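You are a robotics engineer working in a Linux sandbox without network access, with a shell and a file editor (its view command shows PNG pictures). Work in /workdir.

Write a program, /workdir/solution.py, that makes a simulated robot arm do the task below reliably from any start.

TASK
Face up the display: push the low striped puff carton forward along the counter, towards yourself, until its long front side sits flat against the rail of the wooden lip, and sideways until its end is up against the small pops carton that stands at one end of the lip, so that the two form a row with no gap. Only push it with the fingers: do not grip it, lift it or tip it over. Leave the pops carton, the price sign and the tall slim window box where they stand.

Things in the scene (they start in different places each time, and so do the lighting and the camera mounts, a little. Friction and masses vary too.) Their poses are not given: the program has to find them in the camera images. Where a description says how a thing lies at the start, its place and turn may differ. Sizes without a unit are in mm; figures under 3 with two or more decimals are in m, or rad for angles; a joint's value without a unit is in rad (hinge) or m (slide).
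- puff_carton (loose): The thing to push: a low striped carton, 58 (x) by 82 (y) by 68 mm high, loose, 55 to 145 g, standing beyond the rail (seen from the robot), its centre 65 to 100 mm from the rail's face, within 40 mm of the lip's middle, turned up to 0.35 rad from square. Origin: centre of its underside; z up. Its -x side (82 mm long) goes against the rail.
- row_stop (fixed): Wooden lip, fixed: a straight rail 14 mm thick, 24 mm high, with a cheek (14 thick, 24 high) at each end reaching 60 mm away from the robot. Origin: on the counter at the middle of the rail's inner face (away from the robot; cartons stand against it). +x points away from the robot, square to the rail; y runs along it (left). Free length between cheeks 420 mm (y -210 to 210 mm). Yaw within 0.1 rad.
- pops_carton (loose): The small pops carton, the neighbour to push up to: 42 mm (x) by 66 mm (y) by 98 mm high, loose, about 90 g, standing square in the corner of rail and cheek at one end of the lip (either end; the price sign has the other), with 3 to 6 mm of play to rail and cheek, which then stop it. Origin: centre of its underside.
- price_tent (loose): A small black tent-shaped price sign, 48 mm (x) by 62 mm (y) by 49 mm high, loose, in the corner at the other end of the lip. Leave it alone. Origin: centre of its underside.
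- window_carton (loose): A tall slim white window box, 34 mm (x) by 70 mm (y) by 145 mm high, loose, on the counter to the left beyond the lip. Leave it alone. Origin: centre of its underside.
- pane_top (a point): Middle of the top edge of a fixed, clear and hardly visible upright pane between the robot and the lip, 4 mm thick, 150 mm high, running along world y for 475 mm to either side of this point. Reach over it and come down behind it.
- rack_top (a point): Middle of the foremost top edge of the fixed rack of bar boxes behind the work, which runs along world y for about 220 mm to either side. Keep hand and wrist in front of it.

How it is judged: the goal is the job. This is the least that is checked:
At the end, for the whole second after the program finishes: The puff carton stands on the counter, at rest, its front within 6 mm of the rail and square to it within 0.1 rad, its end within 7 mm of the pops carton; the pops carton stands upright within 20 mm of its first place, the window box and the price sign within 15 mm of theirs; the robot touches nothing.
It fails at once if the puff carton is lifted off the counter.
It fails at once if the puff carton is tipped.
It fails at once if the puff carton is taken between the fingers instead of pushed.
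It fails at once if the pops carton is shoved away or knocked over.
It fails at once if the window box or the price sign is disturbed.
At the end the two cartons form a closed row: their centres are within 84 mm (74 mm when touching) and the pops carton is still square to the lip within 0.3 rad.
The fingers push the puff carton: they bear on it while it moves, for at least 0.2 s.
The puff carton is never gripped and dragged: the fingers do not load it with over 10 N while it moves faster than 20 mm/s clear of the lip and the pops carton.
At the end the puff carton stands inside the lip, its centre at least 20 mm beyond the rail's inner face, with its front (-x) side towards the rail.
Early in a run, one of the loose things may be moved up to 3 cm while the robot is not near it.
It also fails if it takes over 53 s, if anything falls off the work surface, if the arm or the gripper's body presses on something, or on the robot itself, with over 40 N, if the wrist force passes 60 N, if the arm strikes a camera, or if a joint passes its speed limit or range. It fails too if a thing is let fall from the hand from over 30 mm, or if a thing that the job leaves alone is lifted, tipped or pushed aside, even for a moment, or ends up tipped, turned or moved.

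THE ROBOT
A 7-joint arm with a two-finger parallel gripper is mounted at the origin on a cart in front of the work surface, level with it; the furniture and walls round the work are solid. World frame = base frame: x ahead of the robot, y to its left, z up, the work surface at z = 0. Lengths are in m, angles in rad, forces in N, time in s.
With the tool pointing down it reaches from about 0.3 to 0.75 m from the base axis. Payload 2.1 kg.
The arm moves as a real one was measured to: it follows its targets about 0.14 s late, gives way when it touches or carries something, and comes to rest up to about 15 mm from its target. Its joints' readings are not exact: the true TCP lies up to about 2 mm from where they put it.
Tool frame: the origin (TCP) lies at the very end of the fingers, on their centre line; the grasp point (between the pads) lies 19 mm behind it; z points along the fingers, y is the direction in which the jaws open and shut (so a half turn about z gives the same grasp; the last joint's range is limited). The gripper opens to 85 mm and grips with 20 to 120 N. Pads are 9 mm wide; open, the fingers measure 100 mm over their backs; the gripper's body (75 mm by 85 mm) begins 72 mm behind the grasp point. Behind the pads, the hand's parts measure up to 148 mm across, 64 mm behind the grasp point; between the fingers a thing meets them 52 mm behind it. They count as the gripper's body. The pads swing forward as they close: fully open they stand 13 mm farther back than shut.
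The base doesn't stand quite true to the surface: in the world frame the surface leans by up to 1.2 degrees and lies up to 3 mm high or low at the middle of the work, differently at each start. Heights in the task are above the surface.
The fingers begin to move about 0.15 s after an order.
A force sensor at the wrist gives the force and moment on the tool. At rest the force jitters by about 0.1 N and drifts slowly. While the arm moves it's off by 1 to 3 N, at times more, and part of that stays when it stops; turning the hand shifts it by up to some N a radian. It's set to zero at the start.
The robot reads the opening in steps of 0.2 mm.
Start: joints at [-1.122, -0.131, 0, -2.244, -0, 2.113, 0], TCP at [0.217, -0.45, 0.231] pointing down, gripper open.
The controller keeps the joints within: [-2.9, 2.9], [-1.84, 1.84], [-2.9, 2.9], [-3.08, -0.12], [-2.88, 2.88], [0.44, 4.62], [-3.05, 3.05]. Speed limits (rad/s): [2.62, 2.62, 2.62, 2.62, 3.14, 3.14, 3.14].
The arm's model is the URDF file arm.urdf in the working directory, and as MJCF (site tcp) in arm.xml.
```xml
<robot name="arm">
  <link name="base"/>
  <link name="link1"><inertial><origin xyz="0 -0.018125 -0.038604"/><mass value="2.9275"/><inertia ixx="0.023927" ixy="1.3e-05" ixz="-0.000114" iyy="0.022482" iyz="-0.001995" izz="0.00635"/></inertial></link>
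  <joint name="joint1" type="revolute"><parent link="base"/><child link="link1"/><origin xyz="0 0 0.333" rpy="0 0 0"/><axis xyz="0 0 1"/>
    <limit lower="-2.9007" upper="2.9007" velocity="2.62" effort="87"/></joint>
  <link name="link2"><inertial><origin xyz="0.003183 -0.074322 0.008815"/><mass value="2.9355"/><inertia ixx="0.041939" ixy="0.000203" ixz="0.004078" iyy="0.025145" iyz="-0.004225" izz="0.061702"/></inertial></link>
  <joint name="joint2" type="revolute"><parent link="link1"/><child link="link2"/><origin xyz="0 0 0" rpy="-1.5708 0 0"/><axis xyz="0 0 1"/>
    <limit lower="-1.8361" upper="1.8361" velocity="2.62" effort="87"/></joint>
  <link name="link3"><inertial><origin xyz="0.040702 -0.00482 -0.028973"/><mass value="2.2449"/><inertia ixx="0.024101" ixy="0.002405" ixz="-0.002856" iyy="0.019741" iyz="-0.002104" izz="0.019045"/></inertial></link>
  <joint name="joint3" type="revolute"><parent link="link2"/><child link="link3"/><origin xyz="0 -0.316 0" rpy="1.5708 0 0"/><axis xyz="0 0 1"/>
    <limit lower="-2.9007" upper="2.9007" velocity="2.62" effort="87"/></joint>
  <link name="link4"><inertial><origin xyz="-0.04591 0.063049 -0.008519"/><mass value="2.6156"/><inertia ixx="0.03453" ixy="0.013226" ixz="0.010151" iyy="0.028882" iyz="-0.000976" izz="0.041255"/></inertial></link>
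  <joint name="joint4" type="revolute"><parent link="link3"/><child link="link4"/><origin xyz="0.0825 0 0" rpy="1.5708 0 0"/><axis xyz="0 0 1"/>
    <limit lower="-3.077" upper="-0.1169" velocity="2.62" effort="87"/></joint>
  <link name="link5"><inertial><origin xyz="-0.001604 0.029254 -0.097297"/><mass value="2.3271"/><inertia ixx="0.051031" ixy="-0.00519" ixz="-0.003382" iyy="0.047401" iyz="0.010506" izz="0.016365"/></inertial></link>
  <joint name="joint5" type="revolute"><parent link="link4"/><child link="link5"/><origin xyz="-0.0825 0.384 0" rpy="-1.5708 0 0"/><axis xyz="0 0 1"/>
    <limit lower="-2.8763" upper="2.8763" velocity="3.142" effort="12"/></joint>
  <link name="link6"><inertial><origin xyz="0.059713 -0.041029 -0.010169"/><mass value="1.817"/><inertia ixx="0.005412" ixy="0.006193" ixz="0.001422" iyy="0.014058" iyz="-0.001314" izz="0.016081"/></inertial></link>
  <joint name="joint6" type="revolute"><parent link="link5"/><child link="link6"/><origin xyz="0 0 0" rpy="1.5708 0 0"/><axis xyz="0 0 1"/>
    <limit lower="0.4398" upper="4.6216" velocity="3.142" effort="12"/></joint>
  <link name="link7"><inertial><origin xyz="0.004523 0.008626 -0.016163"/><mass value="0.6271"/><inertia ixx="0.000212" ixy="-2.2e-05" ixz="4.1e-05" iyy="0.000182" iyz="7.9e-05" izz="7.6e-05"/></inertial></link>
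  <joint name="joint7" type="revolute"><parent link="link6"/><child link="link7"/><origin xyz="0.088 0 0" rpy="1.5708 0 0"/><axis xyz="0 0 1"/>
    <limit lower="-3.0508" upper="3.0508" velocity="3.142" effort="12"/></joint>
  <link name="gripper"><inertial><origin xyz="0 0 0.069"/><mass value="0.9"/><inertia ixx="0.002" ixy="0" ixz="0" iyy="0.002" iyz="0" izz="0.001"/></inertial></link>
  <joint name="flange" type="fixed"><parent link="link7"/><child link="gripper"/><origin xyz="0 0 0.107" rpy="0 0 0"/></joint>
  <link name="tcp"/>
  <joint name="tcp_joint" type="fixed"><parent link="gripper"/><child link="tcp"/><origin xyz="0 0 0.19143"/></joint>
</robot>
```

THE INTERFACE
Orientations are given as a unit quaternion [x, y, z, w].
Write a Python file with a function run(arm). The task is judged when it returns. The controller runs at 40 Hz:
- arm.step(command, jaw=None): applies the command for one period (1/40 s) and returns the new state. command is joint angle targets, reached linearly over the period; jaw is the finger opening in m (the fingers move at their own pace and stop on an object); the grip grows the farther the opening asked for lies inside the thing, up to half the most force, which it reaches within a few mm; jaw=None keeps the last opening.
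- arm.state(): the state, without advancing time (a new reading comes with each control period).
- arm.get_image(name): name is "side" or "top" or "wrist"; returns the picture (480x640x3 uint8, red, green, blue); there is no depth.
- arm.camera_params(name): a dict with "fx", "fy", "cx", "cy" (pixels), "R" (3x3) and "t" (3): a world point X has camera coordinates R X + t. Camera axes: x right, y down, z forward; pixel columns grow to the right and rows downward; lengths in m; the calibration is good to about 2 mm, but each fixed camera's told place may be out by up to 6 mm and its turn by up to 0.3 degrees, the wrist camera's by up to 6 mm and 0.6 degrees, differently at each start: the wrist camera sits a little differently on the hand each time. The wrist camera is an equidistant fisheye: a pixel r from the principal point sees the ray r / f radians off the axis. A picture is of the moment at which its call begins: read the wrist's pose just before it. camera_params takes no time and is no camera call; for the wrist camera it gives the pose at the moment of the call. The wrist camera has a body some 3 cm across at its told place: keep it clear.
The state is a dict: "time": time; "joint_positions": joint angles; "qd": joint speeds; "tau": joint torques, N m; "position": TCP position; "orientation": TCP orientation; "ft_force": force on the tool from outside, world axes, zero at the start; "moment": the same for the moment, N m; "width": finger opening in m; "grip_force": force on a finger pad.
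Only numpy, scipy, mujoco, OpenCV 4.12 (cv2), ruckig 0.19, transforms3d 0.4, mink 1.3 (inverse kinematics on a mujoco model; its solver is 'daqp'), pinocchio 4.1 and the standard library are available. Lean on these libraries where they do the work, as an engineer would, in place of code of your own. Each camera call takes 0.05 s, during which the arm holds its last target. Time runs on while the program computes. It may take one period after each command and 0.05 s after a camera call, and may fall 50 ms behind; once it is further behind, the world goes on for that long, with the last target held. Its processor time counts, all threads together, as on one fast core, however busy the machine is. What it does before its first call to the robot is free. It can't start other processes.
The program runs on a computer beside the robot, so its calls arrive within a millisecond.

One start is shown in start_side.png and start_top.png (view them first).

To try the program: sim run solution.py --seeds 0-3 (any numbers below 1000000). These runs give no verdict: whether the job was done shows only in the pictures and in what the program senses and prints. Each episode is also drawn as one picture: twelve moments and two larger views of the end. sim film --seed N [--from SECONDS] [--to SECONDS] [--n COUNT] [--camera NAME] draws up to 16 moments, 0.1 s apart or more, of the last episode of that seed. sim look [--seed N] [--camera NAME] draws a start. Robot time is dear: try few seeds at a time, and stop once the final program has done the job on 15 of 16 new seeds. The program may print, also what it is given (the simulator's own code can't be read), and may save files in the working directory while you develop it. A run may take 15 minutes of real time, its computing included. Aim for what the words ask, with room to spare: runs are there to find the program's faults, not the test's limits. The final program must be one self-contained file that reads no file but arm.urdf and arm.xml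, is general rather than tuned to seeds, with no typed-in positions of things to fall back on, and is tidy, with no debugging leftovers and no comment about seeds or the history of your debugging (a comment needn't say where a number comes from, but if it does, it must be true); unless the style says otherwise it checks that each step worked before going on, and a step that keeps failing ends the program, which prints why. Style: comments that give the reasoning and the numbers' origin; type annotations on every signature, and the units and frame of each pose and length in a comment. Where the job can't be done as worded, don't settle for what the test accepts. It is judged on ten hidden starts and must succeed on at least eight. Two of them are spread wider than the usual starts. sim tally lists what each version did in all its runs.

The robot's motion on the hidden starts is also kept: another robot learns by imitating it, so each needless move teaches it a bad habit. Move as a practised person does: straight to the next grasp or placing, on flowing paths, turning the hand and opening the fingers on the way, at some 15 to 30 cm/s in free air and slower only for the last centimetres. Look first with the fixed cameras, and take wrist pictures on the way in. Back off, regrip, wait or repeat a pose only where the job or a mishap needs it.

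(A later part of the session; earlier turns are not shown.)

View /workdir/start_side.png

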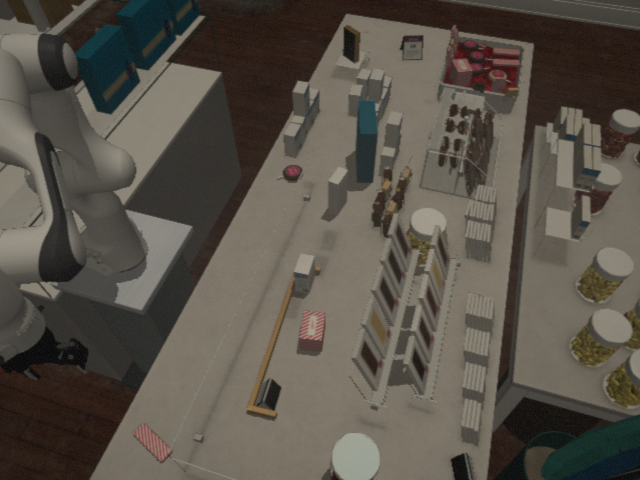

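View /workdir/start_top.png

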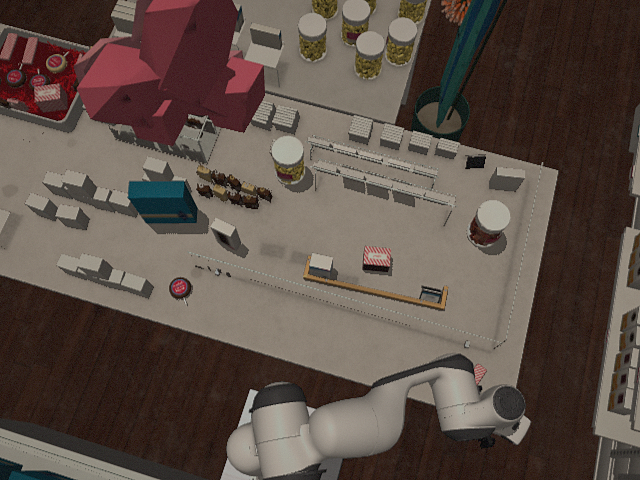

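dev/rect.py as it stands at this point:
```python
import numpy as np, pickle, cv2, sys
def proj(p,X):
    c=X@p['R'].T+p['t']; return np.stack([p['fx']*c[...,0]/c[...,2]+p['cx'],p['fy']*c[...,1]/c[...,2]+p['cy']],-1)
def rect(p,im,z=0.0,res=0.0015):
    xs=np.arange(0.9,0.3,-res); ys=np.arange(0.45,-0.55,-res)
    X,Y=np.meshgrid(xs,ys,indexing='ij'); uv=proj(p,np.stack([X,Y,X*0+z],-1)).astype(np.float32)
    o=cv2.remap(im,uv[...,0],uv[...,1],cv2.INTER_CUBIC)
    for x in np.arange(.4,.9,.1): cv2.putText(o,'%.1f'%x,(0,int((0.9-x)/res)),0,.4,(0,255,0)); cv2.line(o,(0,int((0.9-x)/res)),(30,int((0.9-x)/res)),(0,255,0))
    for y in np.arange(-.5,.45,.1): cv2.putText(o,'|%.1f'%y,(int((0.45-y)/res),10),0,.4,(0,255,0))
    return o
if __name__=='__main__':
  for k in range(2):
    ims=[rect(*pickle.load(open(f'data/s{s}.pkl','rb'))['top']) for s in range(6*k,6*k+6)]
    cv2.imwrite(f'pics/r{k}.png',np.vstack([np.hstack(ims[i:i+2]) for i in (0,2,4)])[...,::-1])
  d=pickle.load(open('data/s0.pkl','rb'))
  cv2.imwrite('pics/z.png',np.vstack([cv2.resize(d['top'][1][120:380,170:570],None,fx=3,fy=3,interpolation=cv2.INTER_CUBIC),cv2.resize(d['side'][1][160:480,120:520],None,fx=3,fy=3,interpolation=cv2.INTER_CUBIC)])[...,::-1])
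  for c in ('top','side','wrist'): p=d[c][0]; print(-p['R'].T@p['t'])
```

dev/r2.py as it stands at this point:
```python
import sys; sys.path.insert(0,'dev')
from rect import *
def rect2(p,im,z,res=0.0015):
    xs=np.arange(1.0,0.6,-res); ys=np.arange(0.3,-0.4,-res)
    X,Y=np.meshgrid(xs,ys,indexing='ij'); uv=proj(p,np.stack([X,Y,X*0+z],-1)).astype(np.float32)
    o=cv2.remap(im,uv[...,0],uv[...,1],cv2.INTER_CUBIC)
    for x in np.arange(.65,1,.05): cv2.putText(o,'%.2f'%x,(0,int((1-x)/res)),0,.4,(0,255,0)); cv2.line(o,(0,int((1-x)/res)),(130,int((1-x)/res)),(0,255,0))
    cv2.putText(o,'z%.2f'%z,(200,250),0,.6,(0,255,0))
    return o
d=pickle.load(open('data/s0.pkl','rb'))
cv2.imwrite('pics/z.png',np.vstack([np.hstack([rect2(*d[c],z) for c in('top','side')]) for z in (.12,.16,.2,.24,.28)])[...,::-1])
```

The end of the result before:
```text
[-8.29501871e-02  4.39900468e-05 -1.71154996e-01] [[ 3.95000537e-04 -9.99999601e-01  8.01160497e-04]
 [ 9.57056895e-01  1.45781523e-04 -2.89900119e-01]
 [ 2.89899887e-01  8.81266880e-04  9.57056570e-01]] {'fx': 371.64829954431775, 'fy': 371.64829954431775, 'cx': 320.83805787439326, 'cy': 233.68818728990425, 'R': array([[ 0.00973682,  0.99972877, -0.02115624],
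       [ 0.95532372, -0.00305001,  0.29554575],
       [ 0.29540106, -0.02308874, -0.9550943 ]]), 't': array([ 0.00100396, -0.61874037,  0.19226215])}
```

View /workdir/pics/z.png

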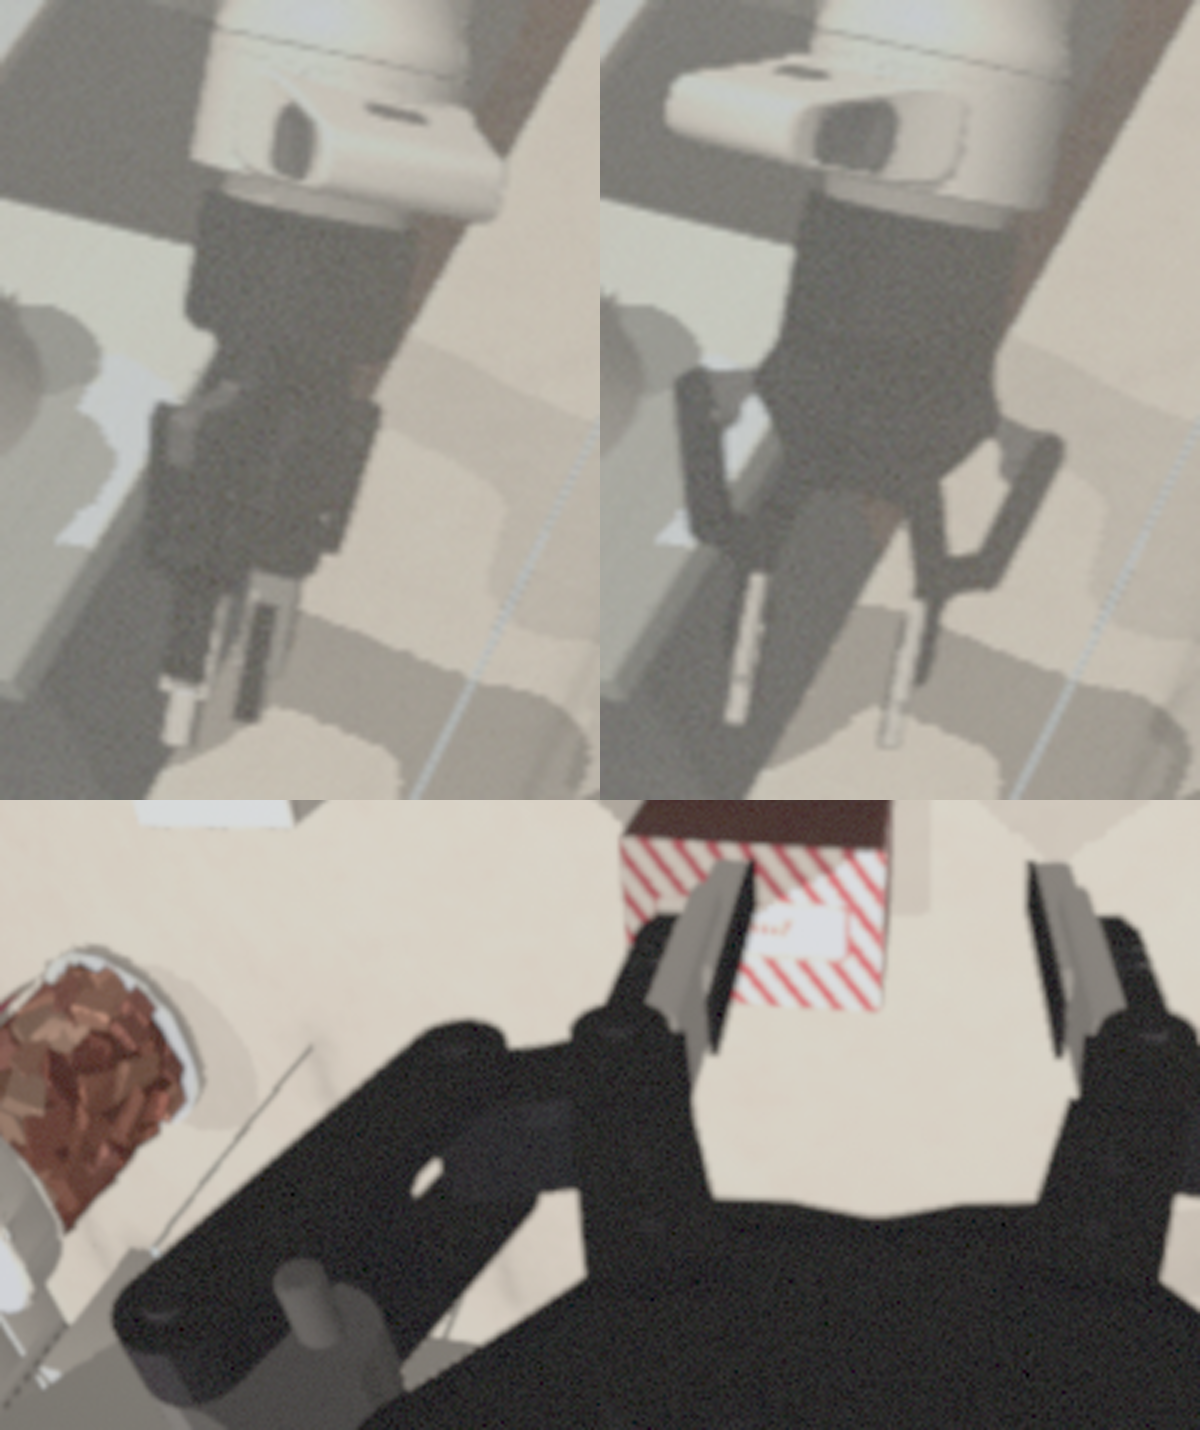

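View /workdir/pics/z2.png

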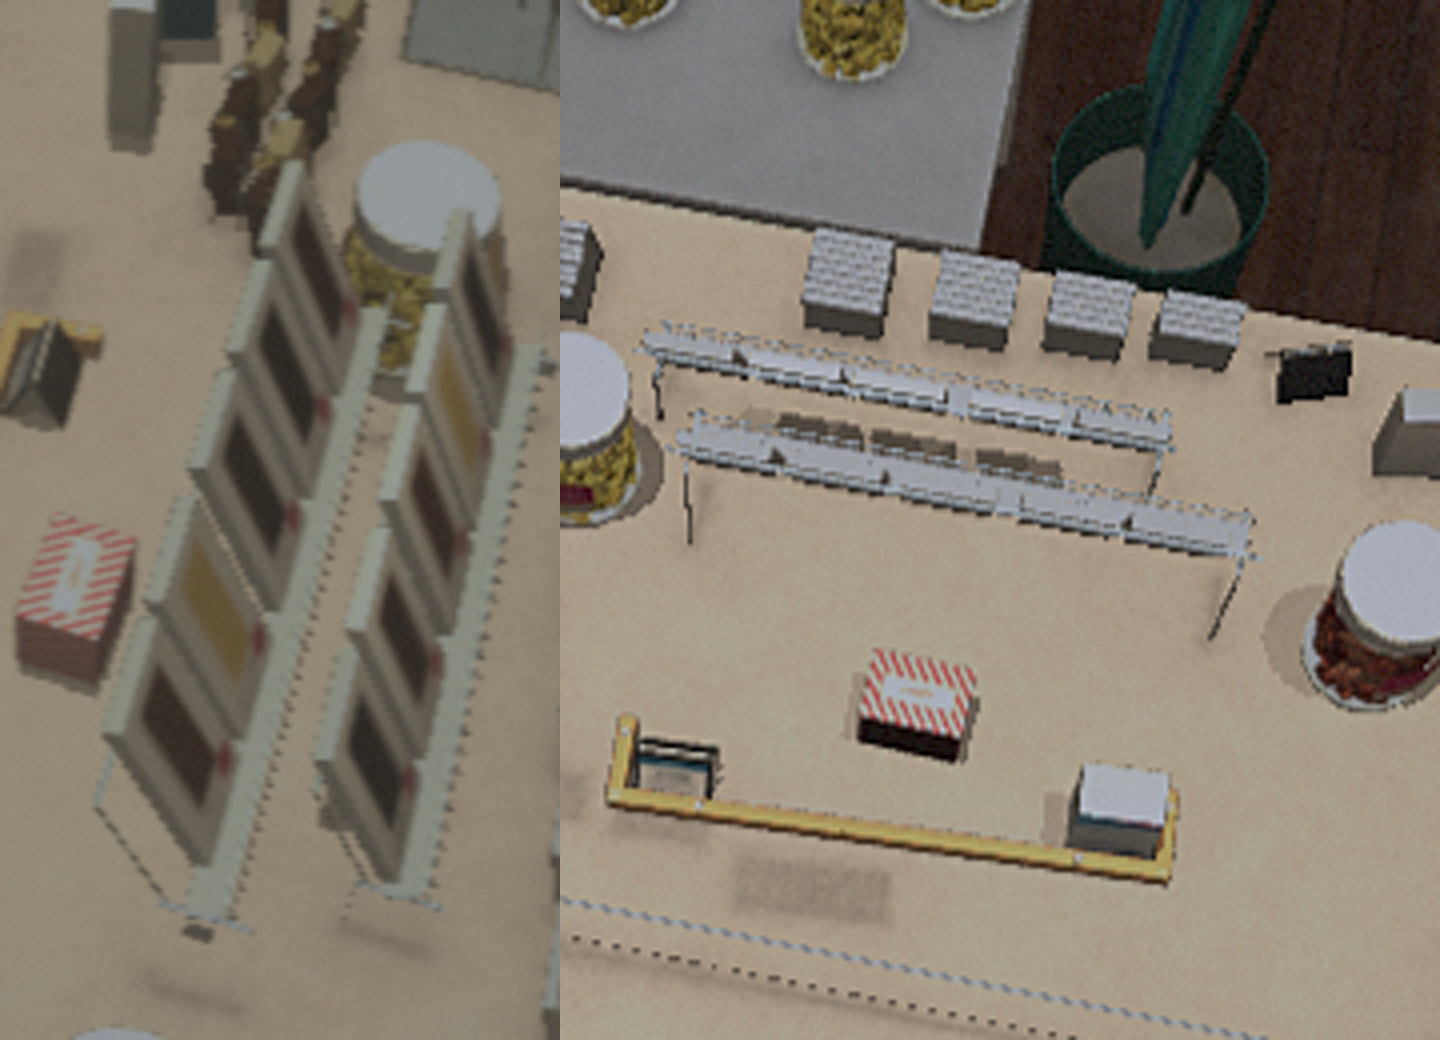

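```bash
cd /workdir; cat > dev/tri.py <<'E'
import pickle,cv2,numpy as np
from scipy.spatial.transform import Rotation as Ro
np.set_printoptions(precision=4,suppress=True)
def ray(p,u,v,fish=False):
    a=np.array([(u-p['cx'])/p['fx'],(v-p['cy'])/p['fy']])
    if fish: r=np.linalg.norm(a); d=np.r_[a/r*np.sin(r),np.cos(r)]
    else: d=np.r_[a,1]
    d=p['R'].T@d; return -p['R'].T@p['t'],d/np.linalg.norm(d)
def tri(*rs):
    A=sum(np.eye(3)-np.outer(d,d) for o,d in rs); b=sum((np.eye(3)-np.outer(d,d))@o for o,d in rs); X=np.linalg.solve(A,b)
    return X,[round(np.linalg.norm(np.cross(X-o,d)),4) for o,d in rs]
d=pickle.load(open('data/s8.pkl','rb'))
S=lambda u,v:ray(d['side'][0],320+u/4-.5,160+v/4-.5); T=lambda u,v:ray(d['top'][0],280+(u-560)/4-.5,60+v/4-.5)
print('box corner',tri(S(105,732),T(1235,556)),'wire',tri(S(97,803),T(1254,556)),'left',tri(S(287,160),T(682,455)),'tray',tri(S(250,930),T(1252,514)),'foot',tri(S(198,932),T(1212,638)))
log,sh=pickle.load(open('data/fly.pkl','rb'))
def tool(k,r,axis,val):
    s=sh[k]['state'];R=Ro.from_quat(s['orientation']).as_matrix(); o=R.T@(r[0]-s['position']); dd=R.T@r[1]; return o+dd*(val-o[axis])/dd[axis]
for n,(u,v) in dict(tipR=(890,747),tipL=(735,722),steptip=(920,685),padbase=(915,598),knuck=(990,590),elbow=(1060,440),flange=(910,210)).items():
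    print(n,tool(6,ray(sh[6]['side'][0],140+(u-600)/5-.5,160+v/5-.5),0,0))
for n,(u,v,y) in dict(tip=(752,862,.0225),tipo=(725,862,.029),step=(695,890,.029),base=(645,1005,.029),padend=(708,1010,.0225),knuck=(620,1008,.036),kn2=(460,1022,.054)).items():
    print(n,tool(3,ray(sh[3]['wrist'][0],20+u/3-.5,270+(v-800)/3-.5,True),1,y))
# tracking
P=np.array([l[0] for l in log]); M=np.array([l[2]['position'] for l in log]); Q=np.array([l[1] for l in log]); QM=np.array([l[2]['joint_positions'] for l in log]); F=np.array([l[2]['ft_force'] for l in log])
for i in range(100,290,5): print(i,P[i],(M[i]-P[i-5])*1e3,((QM[i]-Q[i-5])*1e3).round(0),F[i].round(1))
E
python dev/tri.py
```

```text
box corner (array([ 0.7741, -0.2569,  0.277 ]), [np.float64(0.004), np.float64(0.004)]) wire (array([ 0.7829, -0.2782,  0.2501]), [np.float64(0.0035), np.float64(0.0035)]) left (array([0.7732, 0.1441, 0.2782]), [np.float64(0.0041), np.float64(0.0041)]) tray (array([ 0.8697, -0.2818,  0.1368]), [np.float64(0.0), np.float64(0.0)]) foot (array([ 0.824 , -0.2652,  0.0201]), [np.float64(0.0191), np.float64(0.0191)])
tipR [ 0.     -0.0256  0.0026]
tipL [0.     0.0289 0.0026]
steptip [ 0.     -0.0318 -0.0217]
padbase [ 0.     -0.0243 -0.0527]
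knuck [ 0.     -0.0496 -0.0603]
elbow [ 0.     -0.0637 -0.1185]
flange [ 0.      0.0025 -0.1888]
tip [-0.0124  0.0225 -0.024 ]
tipo [-0.0057  0.029  -0.0102]
step [-0.0133  0.029  -0.0352]
base [-0.0153  0.029  -0.0677]
padend [-0.0129  0.0225 -0.0646]
knuck [-0.0061  0.036  -0.0547]
kn2 [-0.0088  0.054  -0.0642]
100 [ 0.5  -0.25  0.26] [-8.218   1.9858 -3.1139] [-10. -16.  10. -19. -24.  -5.  26.] [1.1 0.4 0. ]
105 [ 0.5  -0.25  0.26] [-8.2179  1.981  -3.1072] [-10. -16.  10. -19. -24.  -5.  26.] [ 1.   0.5 -0. ]
110 [ 0.5  -0.25  0.26] [-8.2115  1.9834 -3.1004] [-10. -16.  10. -19. -24.  -5.  26.] [ 1.3  0.1 -0.1]
115 [ 0.5002 -0.2495  0.26  ] [-8.2116  1.9855 -3.1082] [-10. -16.  10. -19. -24.  -5.  26.] [1.1 0.3 0. ]
120 [ 0.5021 -0.2447  0.26  ] [-8.2217  1.744  -3.0729] [-11. -15.  10. -18. -24.  -5.  25.] [ 0.9  0.3 -0.1]
125 [ 0.5069 -0.2327  0.26  ] [-7.9383  0.3353 -2.7669] [-14. -13.  10. -15. -19.  -7.  11.] [ 0.6 -0.1 -0.4]
130 [ 0.5149 -0.2128  0.26  ] [-6.4348 -1.5583 -1.8698] [-18.  -8.  10.  -7.  -7. -11. -10.] [ 0.1 -0.4  0.6]
135 [ 0.5254 -0.1865  0.26  ] [-3.3441 -2.0985 -0.3362] [-20.  -1.  10.   3.  11. -16. -25.] [ 0.6 -0.  -0.5]
140 [ 0.5375 -0.1562  0.26  ] [-1.1968 -2.2646  0.7142] [-20.   3.  10.  10.  17. -18. -29.] [2.1 0.1 0.5]
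145 [ 0.5499 -0.1253  0.26  ] [-0.8587 -1.3593  1.1407] [-18.   2.  10.  10.  18. -19. -28.] [ 2.1 -0.3 -0.1]
150 [ 0.5612 -0.097   0.26  ] [-1.8875  0.1014  1.3136] [-15.  -3.  10.   5.  18. -18. -27.] [ 3.  -0.1 -1.1]
155 [ 0.5703 -0.0744  0.26  ] [-4.4248  1.5728  0.1518] [-12. -10.  10.  -6.  19. -13. -27.] [1.  2.1 0.8]
160 [ 0.5763 -0.0592  0.26  ] [-7.4113  2.7201 -1.7658] [-10. -17.  10. -19.  21.  -6. -27.] [ 0.9  1.  -0.2]
165 [ 0.5793 -0.0517  0.26  ] [-8.7634  3.2917 -2.7538] [ -9. -20.  10. -24.  22.  -4. -27.] [ 1.5  0.8 -0. ]
170 [ 0.58 -0.05  0.26] [-8.4243  3.2674 -2.9423] [ -9. -18.  10. -23.  23.  -4. -28.] [1.2 0.8 0. ]
175 [ 0.58 -0.05  0.26] [-7.519   2.7284 -2.9768] [-10. -15.  10. -20.  24.  -4. -28.] [0.9 0.3 0.2]
180 [ 0.58 -0.05  0.26] [-7.0602  2.4247 -2.9406] [-10. -14.  10. -19.  24.  -4. -28.] [1.  0.3 0.3]
185 [ 0.58 -0.05  0.26] [-7.0158  2.3426 -2.8893] [-10. -14.  10. -18.  24.  -4. -28.] [0.9 0.3 0.1]
190 [ 0.58 -0.05  0.26] [-7.0118  2.338  -2.8786] [-10. -14.  10. -18.  24.  -4. -28.] [0.9 0.4 0.2]
195 [ 0.58 -0.05  0.26] [-7.0117  2.3381 -2.8823] [-10. -14.  10. -18.  24.  -4. -28.] [0.7 0.3 0.1]
200 [ 0.5798 -0.049   0.2598] [-7.0129  2.3394 -2.8823] [-10. -14.  10. -18.  24.  -4. -28.] [0.9 0.3 0.1]
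205 [ 0.5789 -0.0429  0.2586] [-6.5745  1.3917 -2.4649] [-11. -13.  10. -16.  23.  -5. -28.] [ 0.9 -0.   0.3]
210 [ 0.5769 -0.0293  0.2559] [-3.7568 -1.1109 -0.3755] [-15.  -7.  10.  -4.  22. -11. -29.] [ 0.8 -0.7  0.1]
215 [ 0.5737 -0.008   0.2516] [ 0.8318 -3.3083  1.3677] [-18.   4.  10.  13.  20. -17. -30.] [ 1.1 -1.  -0.6]
220 [0.5696 0.0193 0.2461] [ 5.131  -4.2619  0.2432] [-18.  19.  10.  26.  16. -17. -28.] [2.2 0.6 0.5]
225 [0.565 0.05  0.24 ] [ 8.0761 -4.0022 -2.291 ] [-17.  32.  10.  34.  11. -14. -24.] [ 2.2 -0.2  0.4]
230 [0.5604 0.0807 0.2339] [ 9.0535 -2.9634 -4.2356] [-15.  38.  10.  36.   6. -12. -20.] [ 0.2 -0.9 -0.5]
235 [0.5563 0.108  0.2284] [ 7.7857 -1.721  -4.8463] [-12.  35.  10.  32.   4. -12. -17.] [0.8 1.6 1.2]
240 [0.5531 0.1293 0.2241] [ 4.9098 -1.0255 -4.2097] [ -9.  25.  10.  23.   7. -13. -19.] [ 1.3  2.7 -0.7]
245 [0.5511 0.1429 0.2214] [ 1.8924 -1.2333 -2.7513] [ -7.  12.  10.  12.  14. -14. -24.] [1.1 1.2 0. ]
250 [0.5502 0.149  0.2202] [ 0.0063 -1.8724 -1.0353] [ -7.   2.  10.   5.  22. -15. -29.] [ 0.8  1.1 -0.5]
255 [0.55 0.15 0.22] [-0.5928 -2.3257  0.1197] [ -7.  -3.  10.   2.  26. -15. -31.] [ 0.8  0.9 -0.4]
260 [0.55 0.15 0.22] [-0.5564 -2.5583  0.4044] [ -7.  -4.  10.   1.  25. -15. -30.] [1.  0.4 0.1]
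265 [0.55 0.15 0.22] [-0.5442 -2.5229  0.4288] [ -7.  -4.  10.   1.  25. -15. -30.] [ 1.1  0.1 -0. ]
270 [0.55 0.15 0.22] [-0.5426 -2.5156  0.4335] [ -7.  -4.  10.   1.  25. -14. -30.] [1.2 0.3 0. ]
275 [0.55 0.15 0.22] [-0.5399 -2.5181  0.438 ] [ -7.  -4.  10.   1.  25. -14. -30.] [ 1.1  0.2 -0. ]
280 [0.55 0.15 0.22] [-0.5445 -2.5178  0.4276] [ -7.  -4.  10.   1.  25. -14. -30.] [1.1 0.1 0.1]
285 [0.5506 0.1487 0.2198] [-0.5458 -2.5239  0.4281] [ -7.  -4.  10.   1.  24. -14. -30.] [1.  0.2 0.1]
```

```bash
cd /workdir; cat > dev/ident.py <<'E'
import pickle,numpy as np,mujoco
np.set_printoptions(precision=3,suppress=True,linewidth=170)
log,sh=pickle.load(open('data/fly.pkl','rb'))
m=mujoco.MjModel.from_xml_path('arm.xml'); d=mujoco.MjData(m)
Q=np.array([l[1] for l in log]); G=lambda k:np.array([l[2][k] for l in log]); q,qd,tau,t=G('joint_positions'),G('qd'),G('tau'),G('time')
qdd=np.gradient(qd,t,axis=0); g=[];Ma=[];Js=[]
for i in range(len(q)):
    d.qpos[:]=q[i]; d.qvel[:]=0; mujoco.mj_forward(m,d); g.append(d.qfrc_bias.copy()); d.qvel[:]=qd[i]; mujoco.mj_forward(m,d); r=np.zeros(7); mujoco.mj_mulM(m,d,r,qdd[i]); Ma.append(r+d.qfrc_bias-g[-1])
    J=np.zeros((6,7)); mujoco.mj_jacSite(m,d,J[:3],J[3:],0); Js.append(J)
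g=np.array(g);Ma=np.array(Ma);Js=np.array(Js)
for dl in (0,1,2,3):
  e=np.roll(Q,dl,0)-q; print('delay',dl)
  for j in range(7):
    k=(abs(qd[:,j])>0.03)&(np.arange(len(q))>5)
    if k.sum()<20: continue
    A=np.c_[qd[:,j],Ma[:,j],np.sign(qd[:,j]),np.ones(len(q))][k]; c,*_=np.linalg.lstsq(A,e[k,j],rcond=None)
    A2=np.c_[e[:,j],qd[:,j],np.ones(len(q))][5:]; y=(tau-g)[5:,j]; c2,*_=np.linalg.lstsq(A2,y,rcond=None)
    print(j,c*[1,1e3,1e3,1e3],round(1e3*np.std(A@c-e[k,j]),2),'| tau',c2,round(np.std(A2@c2-y),3),round(np.std(y),3))
  # hybrid
  rows=[];ys=[]
  for i in range(5,len(q)):
    J=Js[i];P=J[:3].T@J[:3];Rr=J[3:].T@J[3:]
    rows.append(np.c_[np.diag(e[i]),-np.diag(qd[i]),P@e[i],Rr@e[i],-P@qd[i],-Rr@qd[i],np.eye(7)]); ys.append(tau[i]-g[i])
  A=np.vstack(rows);y=np.concatenate(ys);c,*_=np.linalg.lstsq(A,y,rcond=None);print(c,np.std(A@c-y))
E
python dev/ident.py
```

```text
delay 0
0 [ 0.126  7.208 13.964 -2.976] 2.69 | tau [ 78.994 -10.281  -0.058] 0.346 1.135
1 [ 0.174 11.66  24.146 -6.847] 7.77 | tau [56.52  -9.553 -0.435] 0.544 1.375
3 [ 0.183 15.357 20.317 -3.385] 10.41 | tau [37.136 -6.587  0.651] 0.489 0.981
4 [ 0.11  59.626 22.457 -1.151] 2.94 | tau [39.826 -4.519  0.011] 0.179 0.853
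5 [ 0.131 -1.113 11.679  1.307] 7.51 | tau [24.139 -3.004  0.059] 0.208 0.396
6 [  0.13  139.879  24.897  -2.151] 5.93 | tau [13.    -1.645  0.023] 0.113 0.37
[ 51.05   55.21   30.766  18.827  31.134  31.589  15.875   7.006   9.417  -3.778   4.435   3.44    3.19    1.81  216.499  -4.264  23.893  -0.207  -0.076  -0.001  -0.018
   0.249   0.081   0.049   0.019] 0.2028754869151713
delay 1
0 [ 0.104  5.304 13.385 -3.196] 2.59 | tau [80.857 -8.676 -0.043] 0.42 1.135
1 [ 0.157  9.136 22.851 -7.178] 6.68 | tau [58.565 -8.805 -0.429] 0.567 1.375
3 [ 0.156  9.484 21.818 -3.461] 9.33 | tau [38.432 -5.976  0.653] 0.483 0.981
4 [ 0.087 26.66  22.018 -0.432] 1.82 | tau [41.744 -3.783  0.008] 0.137 0.853
5 [  0.108 -36.808  11.269   0.895] 6.67 | tau [24.86  -2.502  0.058] 0.204 0.396
6 [ 0.106 65.667 24.045 -2.211] 5.73 | tau [14.58  -1.537  0.025] 0.095 0.37
[ 55.144  58.517  31.745  16.66   32.817  34.808  18.997   6.348   9.022  -8.337   3.802   2.911   2.695   1.796 248.6    -8.181  22.48   -0.57   -0.053   0.042  -0.019
   0.224   0.101   0.052   0.034] 0.21142326258712857
delay 2
0 [ 0.081  3.742 12.929 -3.355] 2.6 | tau [80.339 -6.657 -0.045] 0.491 1.135
1 [ 0.139  6.828 21.67  -7.46 ] 5.89 | tau [59.407 -7.667 -0.426] 0.607 1.375
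3 [ 0.128  4.323 23.27  -3.426] 8.73 | tau [38.841 -5.124  0.655] 0.492 0.981
4 [ 0.063  0.41  21.771  0.068] 1.71 | tau [41.782 -2.753  0.007] 0.164 0.853
5 [  0.084 -65.37   11.      0.555] 6.28 | tau [24.546 -1.845  0.057] 0.208 0.396
6 [ 0.082  5.175 23.574 -2.222] 5.68 | tau [14.723 -1.19   0.026] 0.108 0.37
[ 57.394  60.731  32.169  14.655  32.943  36.05   20.275   5.227   8.217 -13.477   3.209   2.12    1.861   1.435 271.459 -10.914  18.699  -0.626  -0.045   0.069  -0.019
   0.208   0.116   0.054   0.042] 0.2503825422537424
delay 3
0 [ 0.058  2.54  12.571 -3.468] 2.69 | tau [78.337 -4.492 -0.058] 0.55 1.135
1 [ 0.12   4.762 20.594 -7.698] 5.38 | tau [59.086 -6.229 -0.425] 0.656 1.375
3 [ 0.099 -0.073 24.622 -3.304] 8.54 | tau [38.553 -4.126  0.657] 0.509 0.981
4 [  0.039 -18.626  21.646   0.363] 2.28 | tau [40.845 -1.634  0.006] 0.212 0.853
5 [  0.059 -86.686  10.845   0.296] 6.2 | tau [23.772 -1.159  0.057] 0.215 0.396
6 [  0.057 -40.782  23.392  -2.194] 5.75 | tau [13.926 -0.754  0.026] 0.132 0.37
[ 57.943  61.728  31.899  13.443  32.104  35.539  19.938   3.804   7.058 -18.494   2.704   1.225   0.876   0.892 280.296 -11.713  12.876  -0.41   -0.048   0.08   -0.018
   0.206   0.122   0.053   0.044] 0.3001268509287487
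```

```bash
cd /workdir; cat >> dev/ident.py <<'E'
print('=========')
def flange(J,i,off):
    d.qpos[:]=q[i]; mujoco.mj_forward(m,d); z=d.site_xmat[0].reshape(3,3)[:,2]; J=J.copy(); J[:3]+=np.cross(J[3:].T,-off*z).T; return J
Jf=np.array([flange(Js[i],i,.19143) for i in range(len(q))])
for dl in (0,.5,1,1.5):
  Qd=np.array([np.interp(np.arange(len(q))-dl,np.arange(len(q)),Q[:,j]) for j in range(7)]).T; e=Qd-q
  rows=[];ys=[]
  for i in range(5,len(q)):
    J=Jf[i];P=J[:3].T@J[:3];Rr=J[3:].T@J[3:]
    rows.append(np.c_[np.diag(e[i]),-np.diag(qd[i]),P@e[i],Rr@e[i],-P@qd[i],-Rr@qd[i],np.eye(7)]); ys.append(tau[i]-g[i])
  A=np.vstack(rows);y=np.concatenate(ys);c,*_=np.linalg.lstsq(A,y,rcond=None);print(dl,c,np.std(A@c-y))
for j in range(7):
    k=abs(qd[:,j])>0.03
    if k.sum()<20: continue
    A=np.c_[qd[:,j],Ma[:,j],np.sign(qd[:,j]),np.ones(len(q))][k]; y=(tau-g)[k,j]; c,*_=np.linalg.lstsq(A,y,rcond=None); print(j,c,np.std(A@c-y))
E
python dev/ident.py | sed -n '/====/,$p'
```

```text
=========
0 [ 38.318  31.521  47.527  26.549  33.137  23.287   8.589   5.857   6.52    7.088   6.047   3.565   2.45    1.006 335.73   13.987  36.165   2.171   0.017   0.17    0.04
   0.087   0.012   0.003  -0.026] 0.09086147171635976
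0.5 [ 38.901  31.012  49.331  25.947  33.798  24.063   9.396   5.512   6.396   4.743   5.711   3.247   2.245   1.023 369.812  14.559  36.358   2.076   0.046   0.224   0.061
   0.045   0.014  -0.002  -0.026] 0.055675402645274714
1 [ 39.278  30.228  51.099  24.966  34.194  24.768   9.997   5.106   6.247   1.58    5.318   2.883   2.007   0.991 406.755  14.751  36.135   1.917   0.074   0.278   0.084
   0.002   0.017  -0.007  -0.025] 0.04796801180335139
1.5 [ 39.295  29.544  52.444  23.909  34.322  25.297  10.21    4.616   6.084  -1.664   4.901   2.473   1.731   0.893 438.711  14.543  34.543   1.705   0.094   0.321   0.104
  -0.031   0.021  -0.01   -0.024] 0.0762879352178519
0 [-0.364  0.929  1.125 -0.299] 0.12326618306078753
1 [-0.227  1.006  1.486 -1.023] 0.20470576667839244
3 [-0.192  0.898  0.962  0.623] 0.0864945474175982
4 [-0.079  1.216  0.886  0.025] 0.0544203333353025
5 [-0.113  0.222  0.406  0.062] 0.04070078100820665
6 [-0.029  0.902  0.385  0.003] 0.024025726130681997
```

```bash
cd /workdir; cat > dev/r3.py <<'E'
import sys; sys.path.insert(0,'dev')
from rect import *
np.set_printoptions(precision=2,suppress=True,linewidth=250)
def rect2(p,im,z,xs,ys):
    X,Y=np.meshgrid(xs,ys,indexing='ij'); uv=proj(p,np.stack([X,Y,X*0+z],-1)).astype(np.float32)
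    return cv2.remap(im,uv[...,0],uv[...,1],cv2.INTER_LINEAR).astype(np.float32)
rows=[]
for s in range(12):
    d=pickle.load(open(f'data/s{s}.pkl','rb')); row=[]
    for c in ('top','side'):
        ref=rect2(*d[c],0,np.arange(.5,.75,.004),np.arange(-.3,.3,.004)).reshape(-1,3); med=np.median(ref,0)
        xs=np.arange(.62,.9,.002)
        r=rect2(*d[c],.277,xs,np.arange(-.35,.3,.002))/med
        f=np.minimum(r[...,2],9)
        row+= [np.clip(r*128,0,255), np.repeat((255*(f>1.1))[...,None],3,2)]
        pr=(f>1.1).sum(1)*.002; print(s,c,med,xs[np.argmax(pr>.2)].round(3),pr[60:90].round(2))
    rows.append(np.hstack(row))
cv2.imwrite('pics/z.png',np.vstack(rows)[...,::-1].astype(np.uint8))
E
python dev/r3.py
```

View /workdir/pics/z.png

```text
0 top [150. 142. 132.] 0.776 [0.01 0.01 0.   0.   0.   0.   0.   0.   0.01 0.01 0.01 0.01 0.01 0.01 0.03 0.05 0.06 0.09 0.25 0.34 0.24 0.27 0.41 0.46 0.47 0.47 0.49 0.49 0.5  0.5 ]
0 side [121. 117. 108.] 0.774 [0.   0.   0.   0.   0.   0.   0.   0.   0.   0.   0.   0.   0.   0.   0.   0.02 0.13 0.33 0.33 0.3  0.   0.   0.   0.   0.   0.   0.   0.   0.   0.  ]
1 top [153. 141. 124.] 0.77 [0.01 0.01 0.02 0.01 0.02 0.02 0.02 0.02 0.02 0.02 0.05 0.06 0.07 0.07 0.1  0.22 0.29 0.16 0.24 0.46 0.47 0.47 0.47 0.49 0.48 0.51 0.51 0.35 0.13 0.11]
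1 side [131. 122. 107.] 0.888 [0.   0.   0.   0.   0.   0.   0.   0.   0.   0.   0.   0.   0.   0.   0.   0.   0.   0.   0.   0.   0.   0.02 0.01 0.02 0.03 0.   0.   0.   0.   0.  ]
2 top [157. 147. 135.] 0.778 [0.01 0.01 0.   0.01 0.   0.   0.01 0.01 0.01 0.01 0.01 0.01 0.02 0.02 0.03 0.04 0.06 0.07 0.11 0.26 0.26 0.2  0.34 0.47 0.47 0.48 0.49 0.5  0.5  0.51]
2 side [136. 131. 121.] 0.78 [0.   0.   0.   0.   0.   0.   0.   0.   0.   0.   0.   0.   0.   0.   0.   0.   0.   0.   0.01 0.06 0.23 0.27 0.15 0.   0.   0.   0.   0.   0.   0.  ]
3 top [151. 142. 135.] 0.766 [0.   0.   0.   0.   0.   0.   0.   0.01 0.04 0.05 0.06 0.06 0.1  0.33 0.43 0.26 0.24 0.46 0.46 0.47 0.48 0.48 0.49 0.49 0.5  0.5  0.29 0.12 0.11 0.14]
3 side [128. 123. 113.] 0.774 [0.   0.   0.   0.   0.   0.   0.   0.   0.   0.   0.   0.   0.   0.   0.   0.   0.02 0.23 0.31 0.26 0.   0.   0.   0.   0.   0.   0.   0.   0.   0.  ]
4 top [167. 159. 148.] 0.848 [0.   0.   0.01 0.01 0.01 0.01 0.01 0.01 0.01 0.03 0.05 0.06 0.06 0.08 0.09 0.09 0.09 0.11 0.1  0.1  0.1  0.1  0.1  0.1  0.1  0.1  0.1  0.1  0.1  0.1 ]
4 side [134. 128. 116.] 0.882 [0.   0.   0.   0.   0.   0.   0.   0.   0.   0.   0.   0.   0.   0.   0.   0.   0.   0.   0.   0.   0.01 0.   0.   0.   0.   0.   0.   0.   0.   0.  ]
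5 top [164. 156. 141.] 0.774 [0.   0.   0.   0.   0.   0.01 0.01 0.01 0.01 0.01 0.03 0.04 0.05 0.09 0.12 0.12 0.11 0.22 0.36 0.4  0.39 0.37 0.35 0.38 0.39 0.29 0.13 0.1  0.1  0.1 ]
5 side [148. 139. 123.] 0.88 [0. 0. 0. 0. 0. 0. 0. 0. 0. 0. 0. 0. 0. 0. 0. 0. 0. 0. 0. 0. 0. 0. 0. 0. 0. 0. 0. 0. 0. 0.]
6 top [147. 139. 133.] 0.62 [0.   0.   0.   0.   0.   0.   0.   0.   0.   0.   0.   0.01 0.01 0.01 0.03 0.04 0.05 0.06 0.07 0.08 0.08 0.08 0.09 0.09 0.09 0.09 0.09 0.09 0.1  0.1 ]
6 side [129. 125. 119.] 0.89 [0. 0. 0. 0. 0. 0. 0. 0. 0. 0. 0. 0. 0. 0. 0. 0. 0. 0. 0. 0. 0. 0. 0. 0. 0. 0. 0. 0. 0. 0.]
7 top [142. 134. 126.] 0.782 [0.   0.   0.   0.   0.   0.   0.01 0.01 0.01 0.01 0.01 0.01 0.01 0.03 0.04 0.06 0.07 0.09 0.16 0.13 0.13 0.32 0.45 0.46 0.46 0.44 0.41 0.45 0.49 0.48]
7 side [146. 142. 132.] 0.874 [0. 0. 0. 0. 0. 0. 0. 0. 0. 0. 0. 0. 0. 0. 0. 0. 0. 0. 0. 0. 0. 0. 0. 0. 0. 0. 0. 0. 0. 0.]
8 top [169. 157. 138.] 0.774 [0.   0.   0.   0.   0.   0.01 0.01 0.01 0.01 0.01 0.03 0.05 0.05 0.06 0.06 0.08 0.13 0.28 0.14 0.2  0.46 0.47 0.48 0.49 0.49 0.49 0.49 0.51 0.45 0.14]
8 side [147. 136. 117.] 0.884 [0.05 0.05 0.02 0.01 0.   0.   0.   0.   0.   0.   0.   0.   0.   0.   0.   0.   0.   0.   0.   0.02 0.08 0.06 0.   0.   0.   0.   0.   0.   0.   0.  ]
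9 top [162. 152. 142.] 0.79 [0.   0.   0.   0.   0.   0.   0.   0.   0.01 0.01 0.01 0.01 0.01 0.01 0.01 0.02 0.05 0.06 0.06 0.07 0.08 0.11 0.2  0.12 0.13 0.33 0.45 0.44 0.45 0.43]
9 side [140. 134. 124.] 0.882 [0. 0. 0. 0. 0. 0. 0. 0. 0. 0. 0. 0. 0. 0. 0. 0. 0. 0. 0. 0. 0. 0. 0. 0. 0. 0. 0. 0. 0. 0.]
10 top [160. 147. 136.] 0.774 [0.   0.   0.   0.   0.01 0.01 0.01 0.01 0.01 0.01 0.01 0.02 0.02 0.04 0.06 0.06 0.09 0.27 0.4  0.28 0.28 0.44 0.47 0.47 0.48 0.5  0.49 0.51 0.51 0.49]
10 side [129. 121. 107.] 0.778 [0.   0.   0.   0.   0.   0.   0.   0.   0.   0.   0.   0.   0.   0.   0.   0.   0.   0.   0.07 0.3  0.33 0.27 0.01 0.   0.   0.   0.   0.   0.   0.  ]
11 top [147. 137. 128.] 0.76 [0.01 0.01 0.02 0.04 0.06 0.07 0.07 0.08 0.1  0.13 0.32 0.16 0.17 0.38 0.47 0.48 0.49 0.49 0.49 0.48 0.49 0.37 0.16 0.12 0.2  0.24 0.19 0.1  0.1  0.1 ]
11 side [119. 113. 105.] 0.782 [0.   0.   0.   0.   0.   0.   0.   0.   0.   0.   0.   0.   0.   0.   0.   0.   0.   0.   0.   0.   0.06 0.25 0.29 0.2  0.1  0.08 0.06 0.06 0.06 0.05]
```

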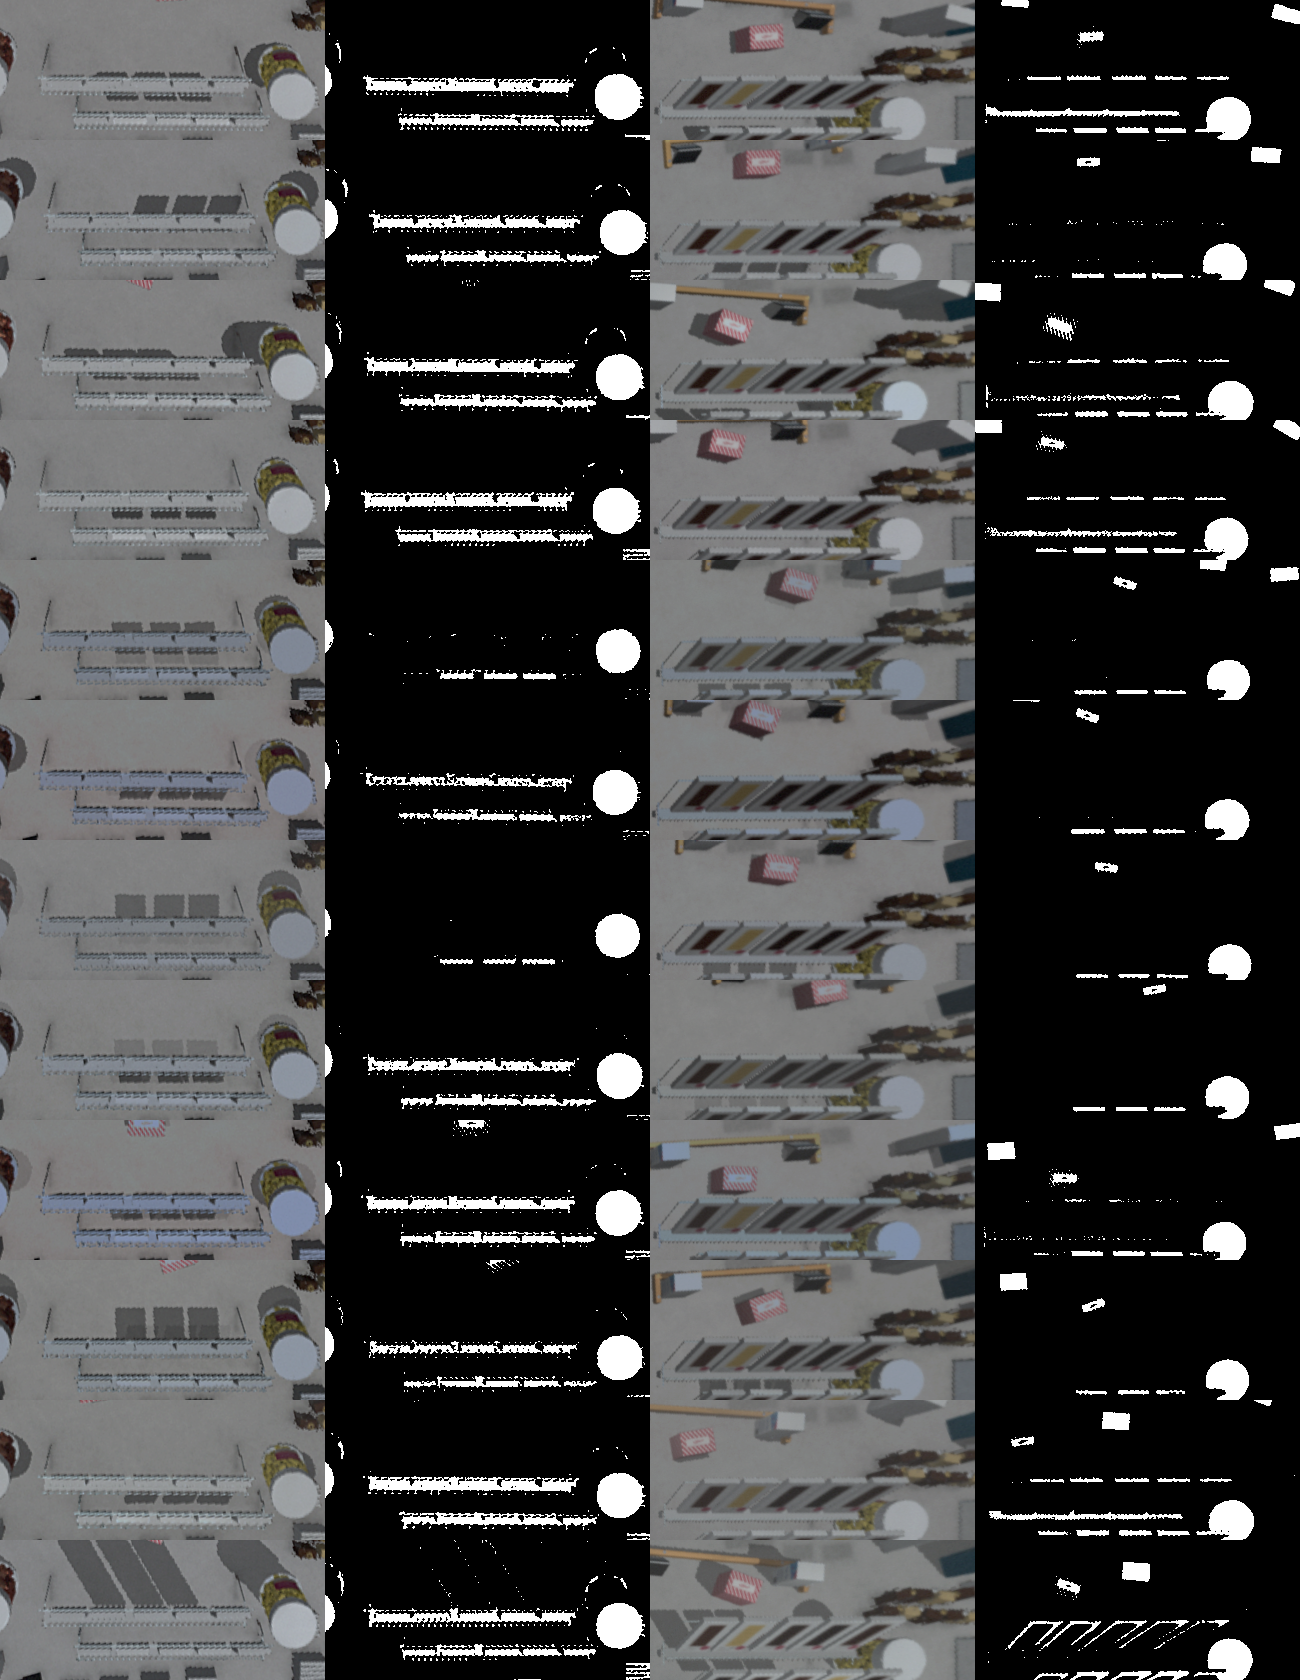

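```bash
cd /workdir; cat > dev/r4.py <<'E'
exec(open('dev/r3.py').read().split('rows=[]')[0])
for s in range(12):
    d=pickle.load(open(f'data/s{s}.pkl','rb')); row=[]
    for c in ('top','side'):
        xs=np.arange(.62,.9,.002)
        r=np.log(rect2(*d[c],.277,xs,np.arange(-.4,.4,.002))+10)
        g=abs(r[3:]-r[:-3]).max(2); g=cv2.blur(g,(9,1))
        out=[]
        for th in(.05,.08,.12):
          pr=cv2.blur((g>th).astype(np.float32),(220,1),borderType=cv2.BORDER_CONSTANT).max(1); out.append((xs[np.argmax(pr>.7)]+.003).round(3))
          if th==.08: pp=pr
        print(s,c,np.array(out)*1000,pp[66:86].round(1),pp[40:66].max().round(2))
E
python dev/r4.py
```

```text
0 top [761. 761. 763.] [0.3 0.3 0.4 0.8 0.8 0.8 0.8 0.9 1.  1.  1.  0.9 0.8 0.8 1.  0.8 0.3 0.3 0.3 0.3] 0.29
0 side [623. 733. 771.] [0.5 0.5 0.6 0.6 0.7 0.7 0.6 0.8 1.  0.8 0.6 0.8 1.  1.  1.  1.  0.9 0.9 1.  1. ] 0.7
1 top [727. 729. 763.] [0.4 0.4 0.4 0.9 0.9 1.  1.  1.  1.  0.8 0.9 0.9 0.5 0.2 0.2 0.3 0.3 0.2 0.2 0.9] 0.76
1 side [635. 747. 789.] [0.4 0.4 0.4 0.4 0.4 0.5 0.5 0.5 0.5 0.5 0.6 0.6 0.7 0.7 0.7 0.6 0.6 1.  1.  1. ] 0.7
2 top [759. 761. 769.] [0.6 0.6 0.7 0.7 0.6 0.5 0.6 0.9 1.  1.  1.  1.  0.9 1.  1.  1.  0.6 0.3 0.3 0.3] 0.41
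2 side [633. 775. 785.] [0.4 0.4 0.4 0.6 0.6 0.6 0.6 0.6 0.6 0.7 0.7 0.9 0.8 0.6 1.  1.  1.  1.  1.  0.9] 0.69
3 top [757. 757. 759.] [0.3 0.8 1.  1.  1.  1.  1.  0.9 0.8 1.  0.8 0.4 0.4 0.4 0.4 0.3 0.1 0.3 1.  1. ] 0.3
3 side [623. 625. 735.] [0.5 0.5 0.5 0.6 0.6 0.6 0.6 0.5 0.9 0.9 0.7 0.6 1.  1.  1.  1.  1.  0.9 1.  1. ] 0.71
4 top [741. 741. 759.] [0.3 0.6 0.9 1.  1.  1.  1.  1.  0.9 0.9 0.8 0.2 0.2 0.4 0.4 0.3 0.2 0.3 1.  1. ] 0.75
4 side [657. 775. 781.] [0.4 0.5 0.5 0.5 0.6 0.5 0.6 0.6 0.7 0.7 0.7 0.7 0.5 1.  1.  1.  1.  1.  0.9 0.9] 0.65
5 top [755. 757. 759.] [0.5 0.8 0.9 1.  1.  1.  1.  0.9 1.  1.  0.9 0.6 0.3 0.2 0.2 0.2 0.2 0.5 0.9 1. ] 0.32
5 side [623. 647. 739.] [0.4 0.6 0.6 0.5 0.6 0.6 0.7 0.9 0.7 0.8 0.5 1.  1.  1.  1.  1.  1.  1.  1.  1. ] 0.71
6 top [725. 769. 769.] [0.3 0.3 0.3 0.3 0.2 0.2 0.2 0.9 0.9 0.9 1.  1.  1.  0.9 0.9 0.9 0.6 0.2 0.2 0.2] 0.69
6 side [779. 783. 791.] [0.4 0.4 0.4 0.3 0.4 0.5 0.6 0.5 0.6 0.6 0.6 0.6 0.7 0.7 0.7 0.8 0.6 1.  1.  1. ] 0.69
7 top [737. 767. 767.] [0.3 0.3 0.3 0.3 0.3 0.5 0.9 1.  1.  1.  1.  1.  1.  0.9 0.9 0.3 0.2 0.3 0.4 0.3] 0.67
7 side [623. 769. 775.] [0.5 0.5 0.4 0.5 0.5 0.5 0.7 0.8 0.7 0.6 1.  1.  1.  1.  1.  0.9 0.9 1.  1.  0.9] 0.62
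8 top [761. 761. 763.] [0.3 0.3 0.3 0.8 1.  1.  1.  1.  1.  1.  0.9 1.  1.  1.  0.3 0.3 0.3 0.3 0.2 0.2] 0.3
8 side [659. 663. 665.] [0.5 0.5 0.5 0.5 0.5 0.5 0.5 0.5 0.5 0.7 0.7 0.8 0.6 0.5 1.  1.  1.  1.  1.  0.9] 0.67
9 top [713. 773. 773.] [0.3 0.3 0.3 0.3 0.3 0.3 0.3 0.3 0.7 1.  1.  1.  1.  1.  1.  0.7 1.  1.  0.9 0.2] 0.68
9 side [633. 639. 639.] [0.4 0.4 0.5 0.5 0.6 0.6 0.6 0.6 0.6 0.6 0.6 0.5 0.6 1.  1.  1.  1.  0.9 0.9 1. ] 0.66
10 top [765. 765. 767.] [0.3 0.3 0.2 0.3 0.2 0.7 0.9 0.9 1.  1.  1.  0.9 0.9 0.9 0.7 0.2 0.2 0.2 0.3 0.3] 0.29
10 side [639. 641. 783.] [0.3 0.3 0.4 0.5 0.5 0.6 0.5 0.6 0.6 0.6 0.9 0.8 0.5 0.8 1.  1.  1.  0.9 0.7 0.7] 0.61
11 top [745. 747. 749.] [1.  1.  1.  0.8 0.8 0.9 0.9 0.2 0.2 0.2 0.3 0.2 0.3 0.9 1.  0.9 0.9 0.5 0.9 0.9] 0.95
11 side [653. 655. 785.] [0.6 0.5 0.5 0.6 0.5 0.5 0.5 0.6 0.7 0.8 0.8 0.8 0.6 0.6 0.6 0.9 0.9 0.9 0.9 0.9] 0.73
```

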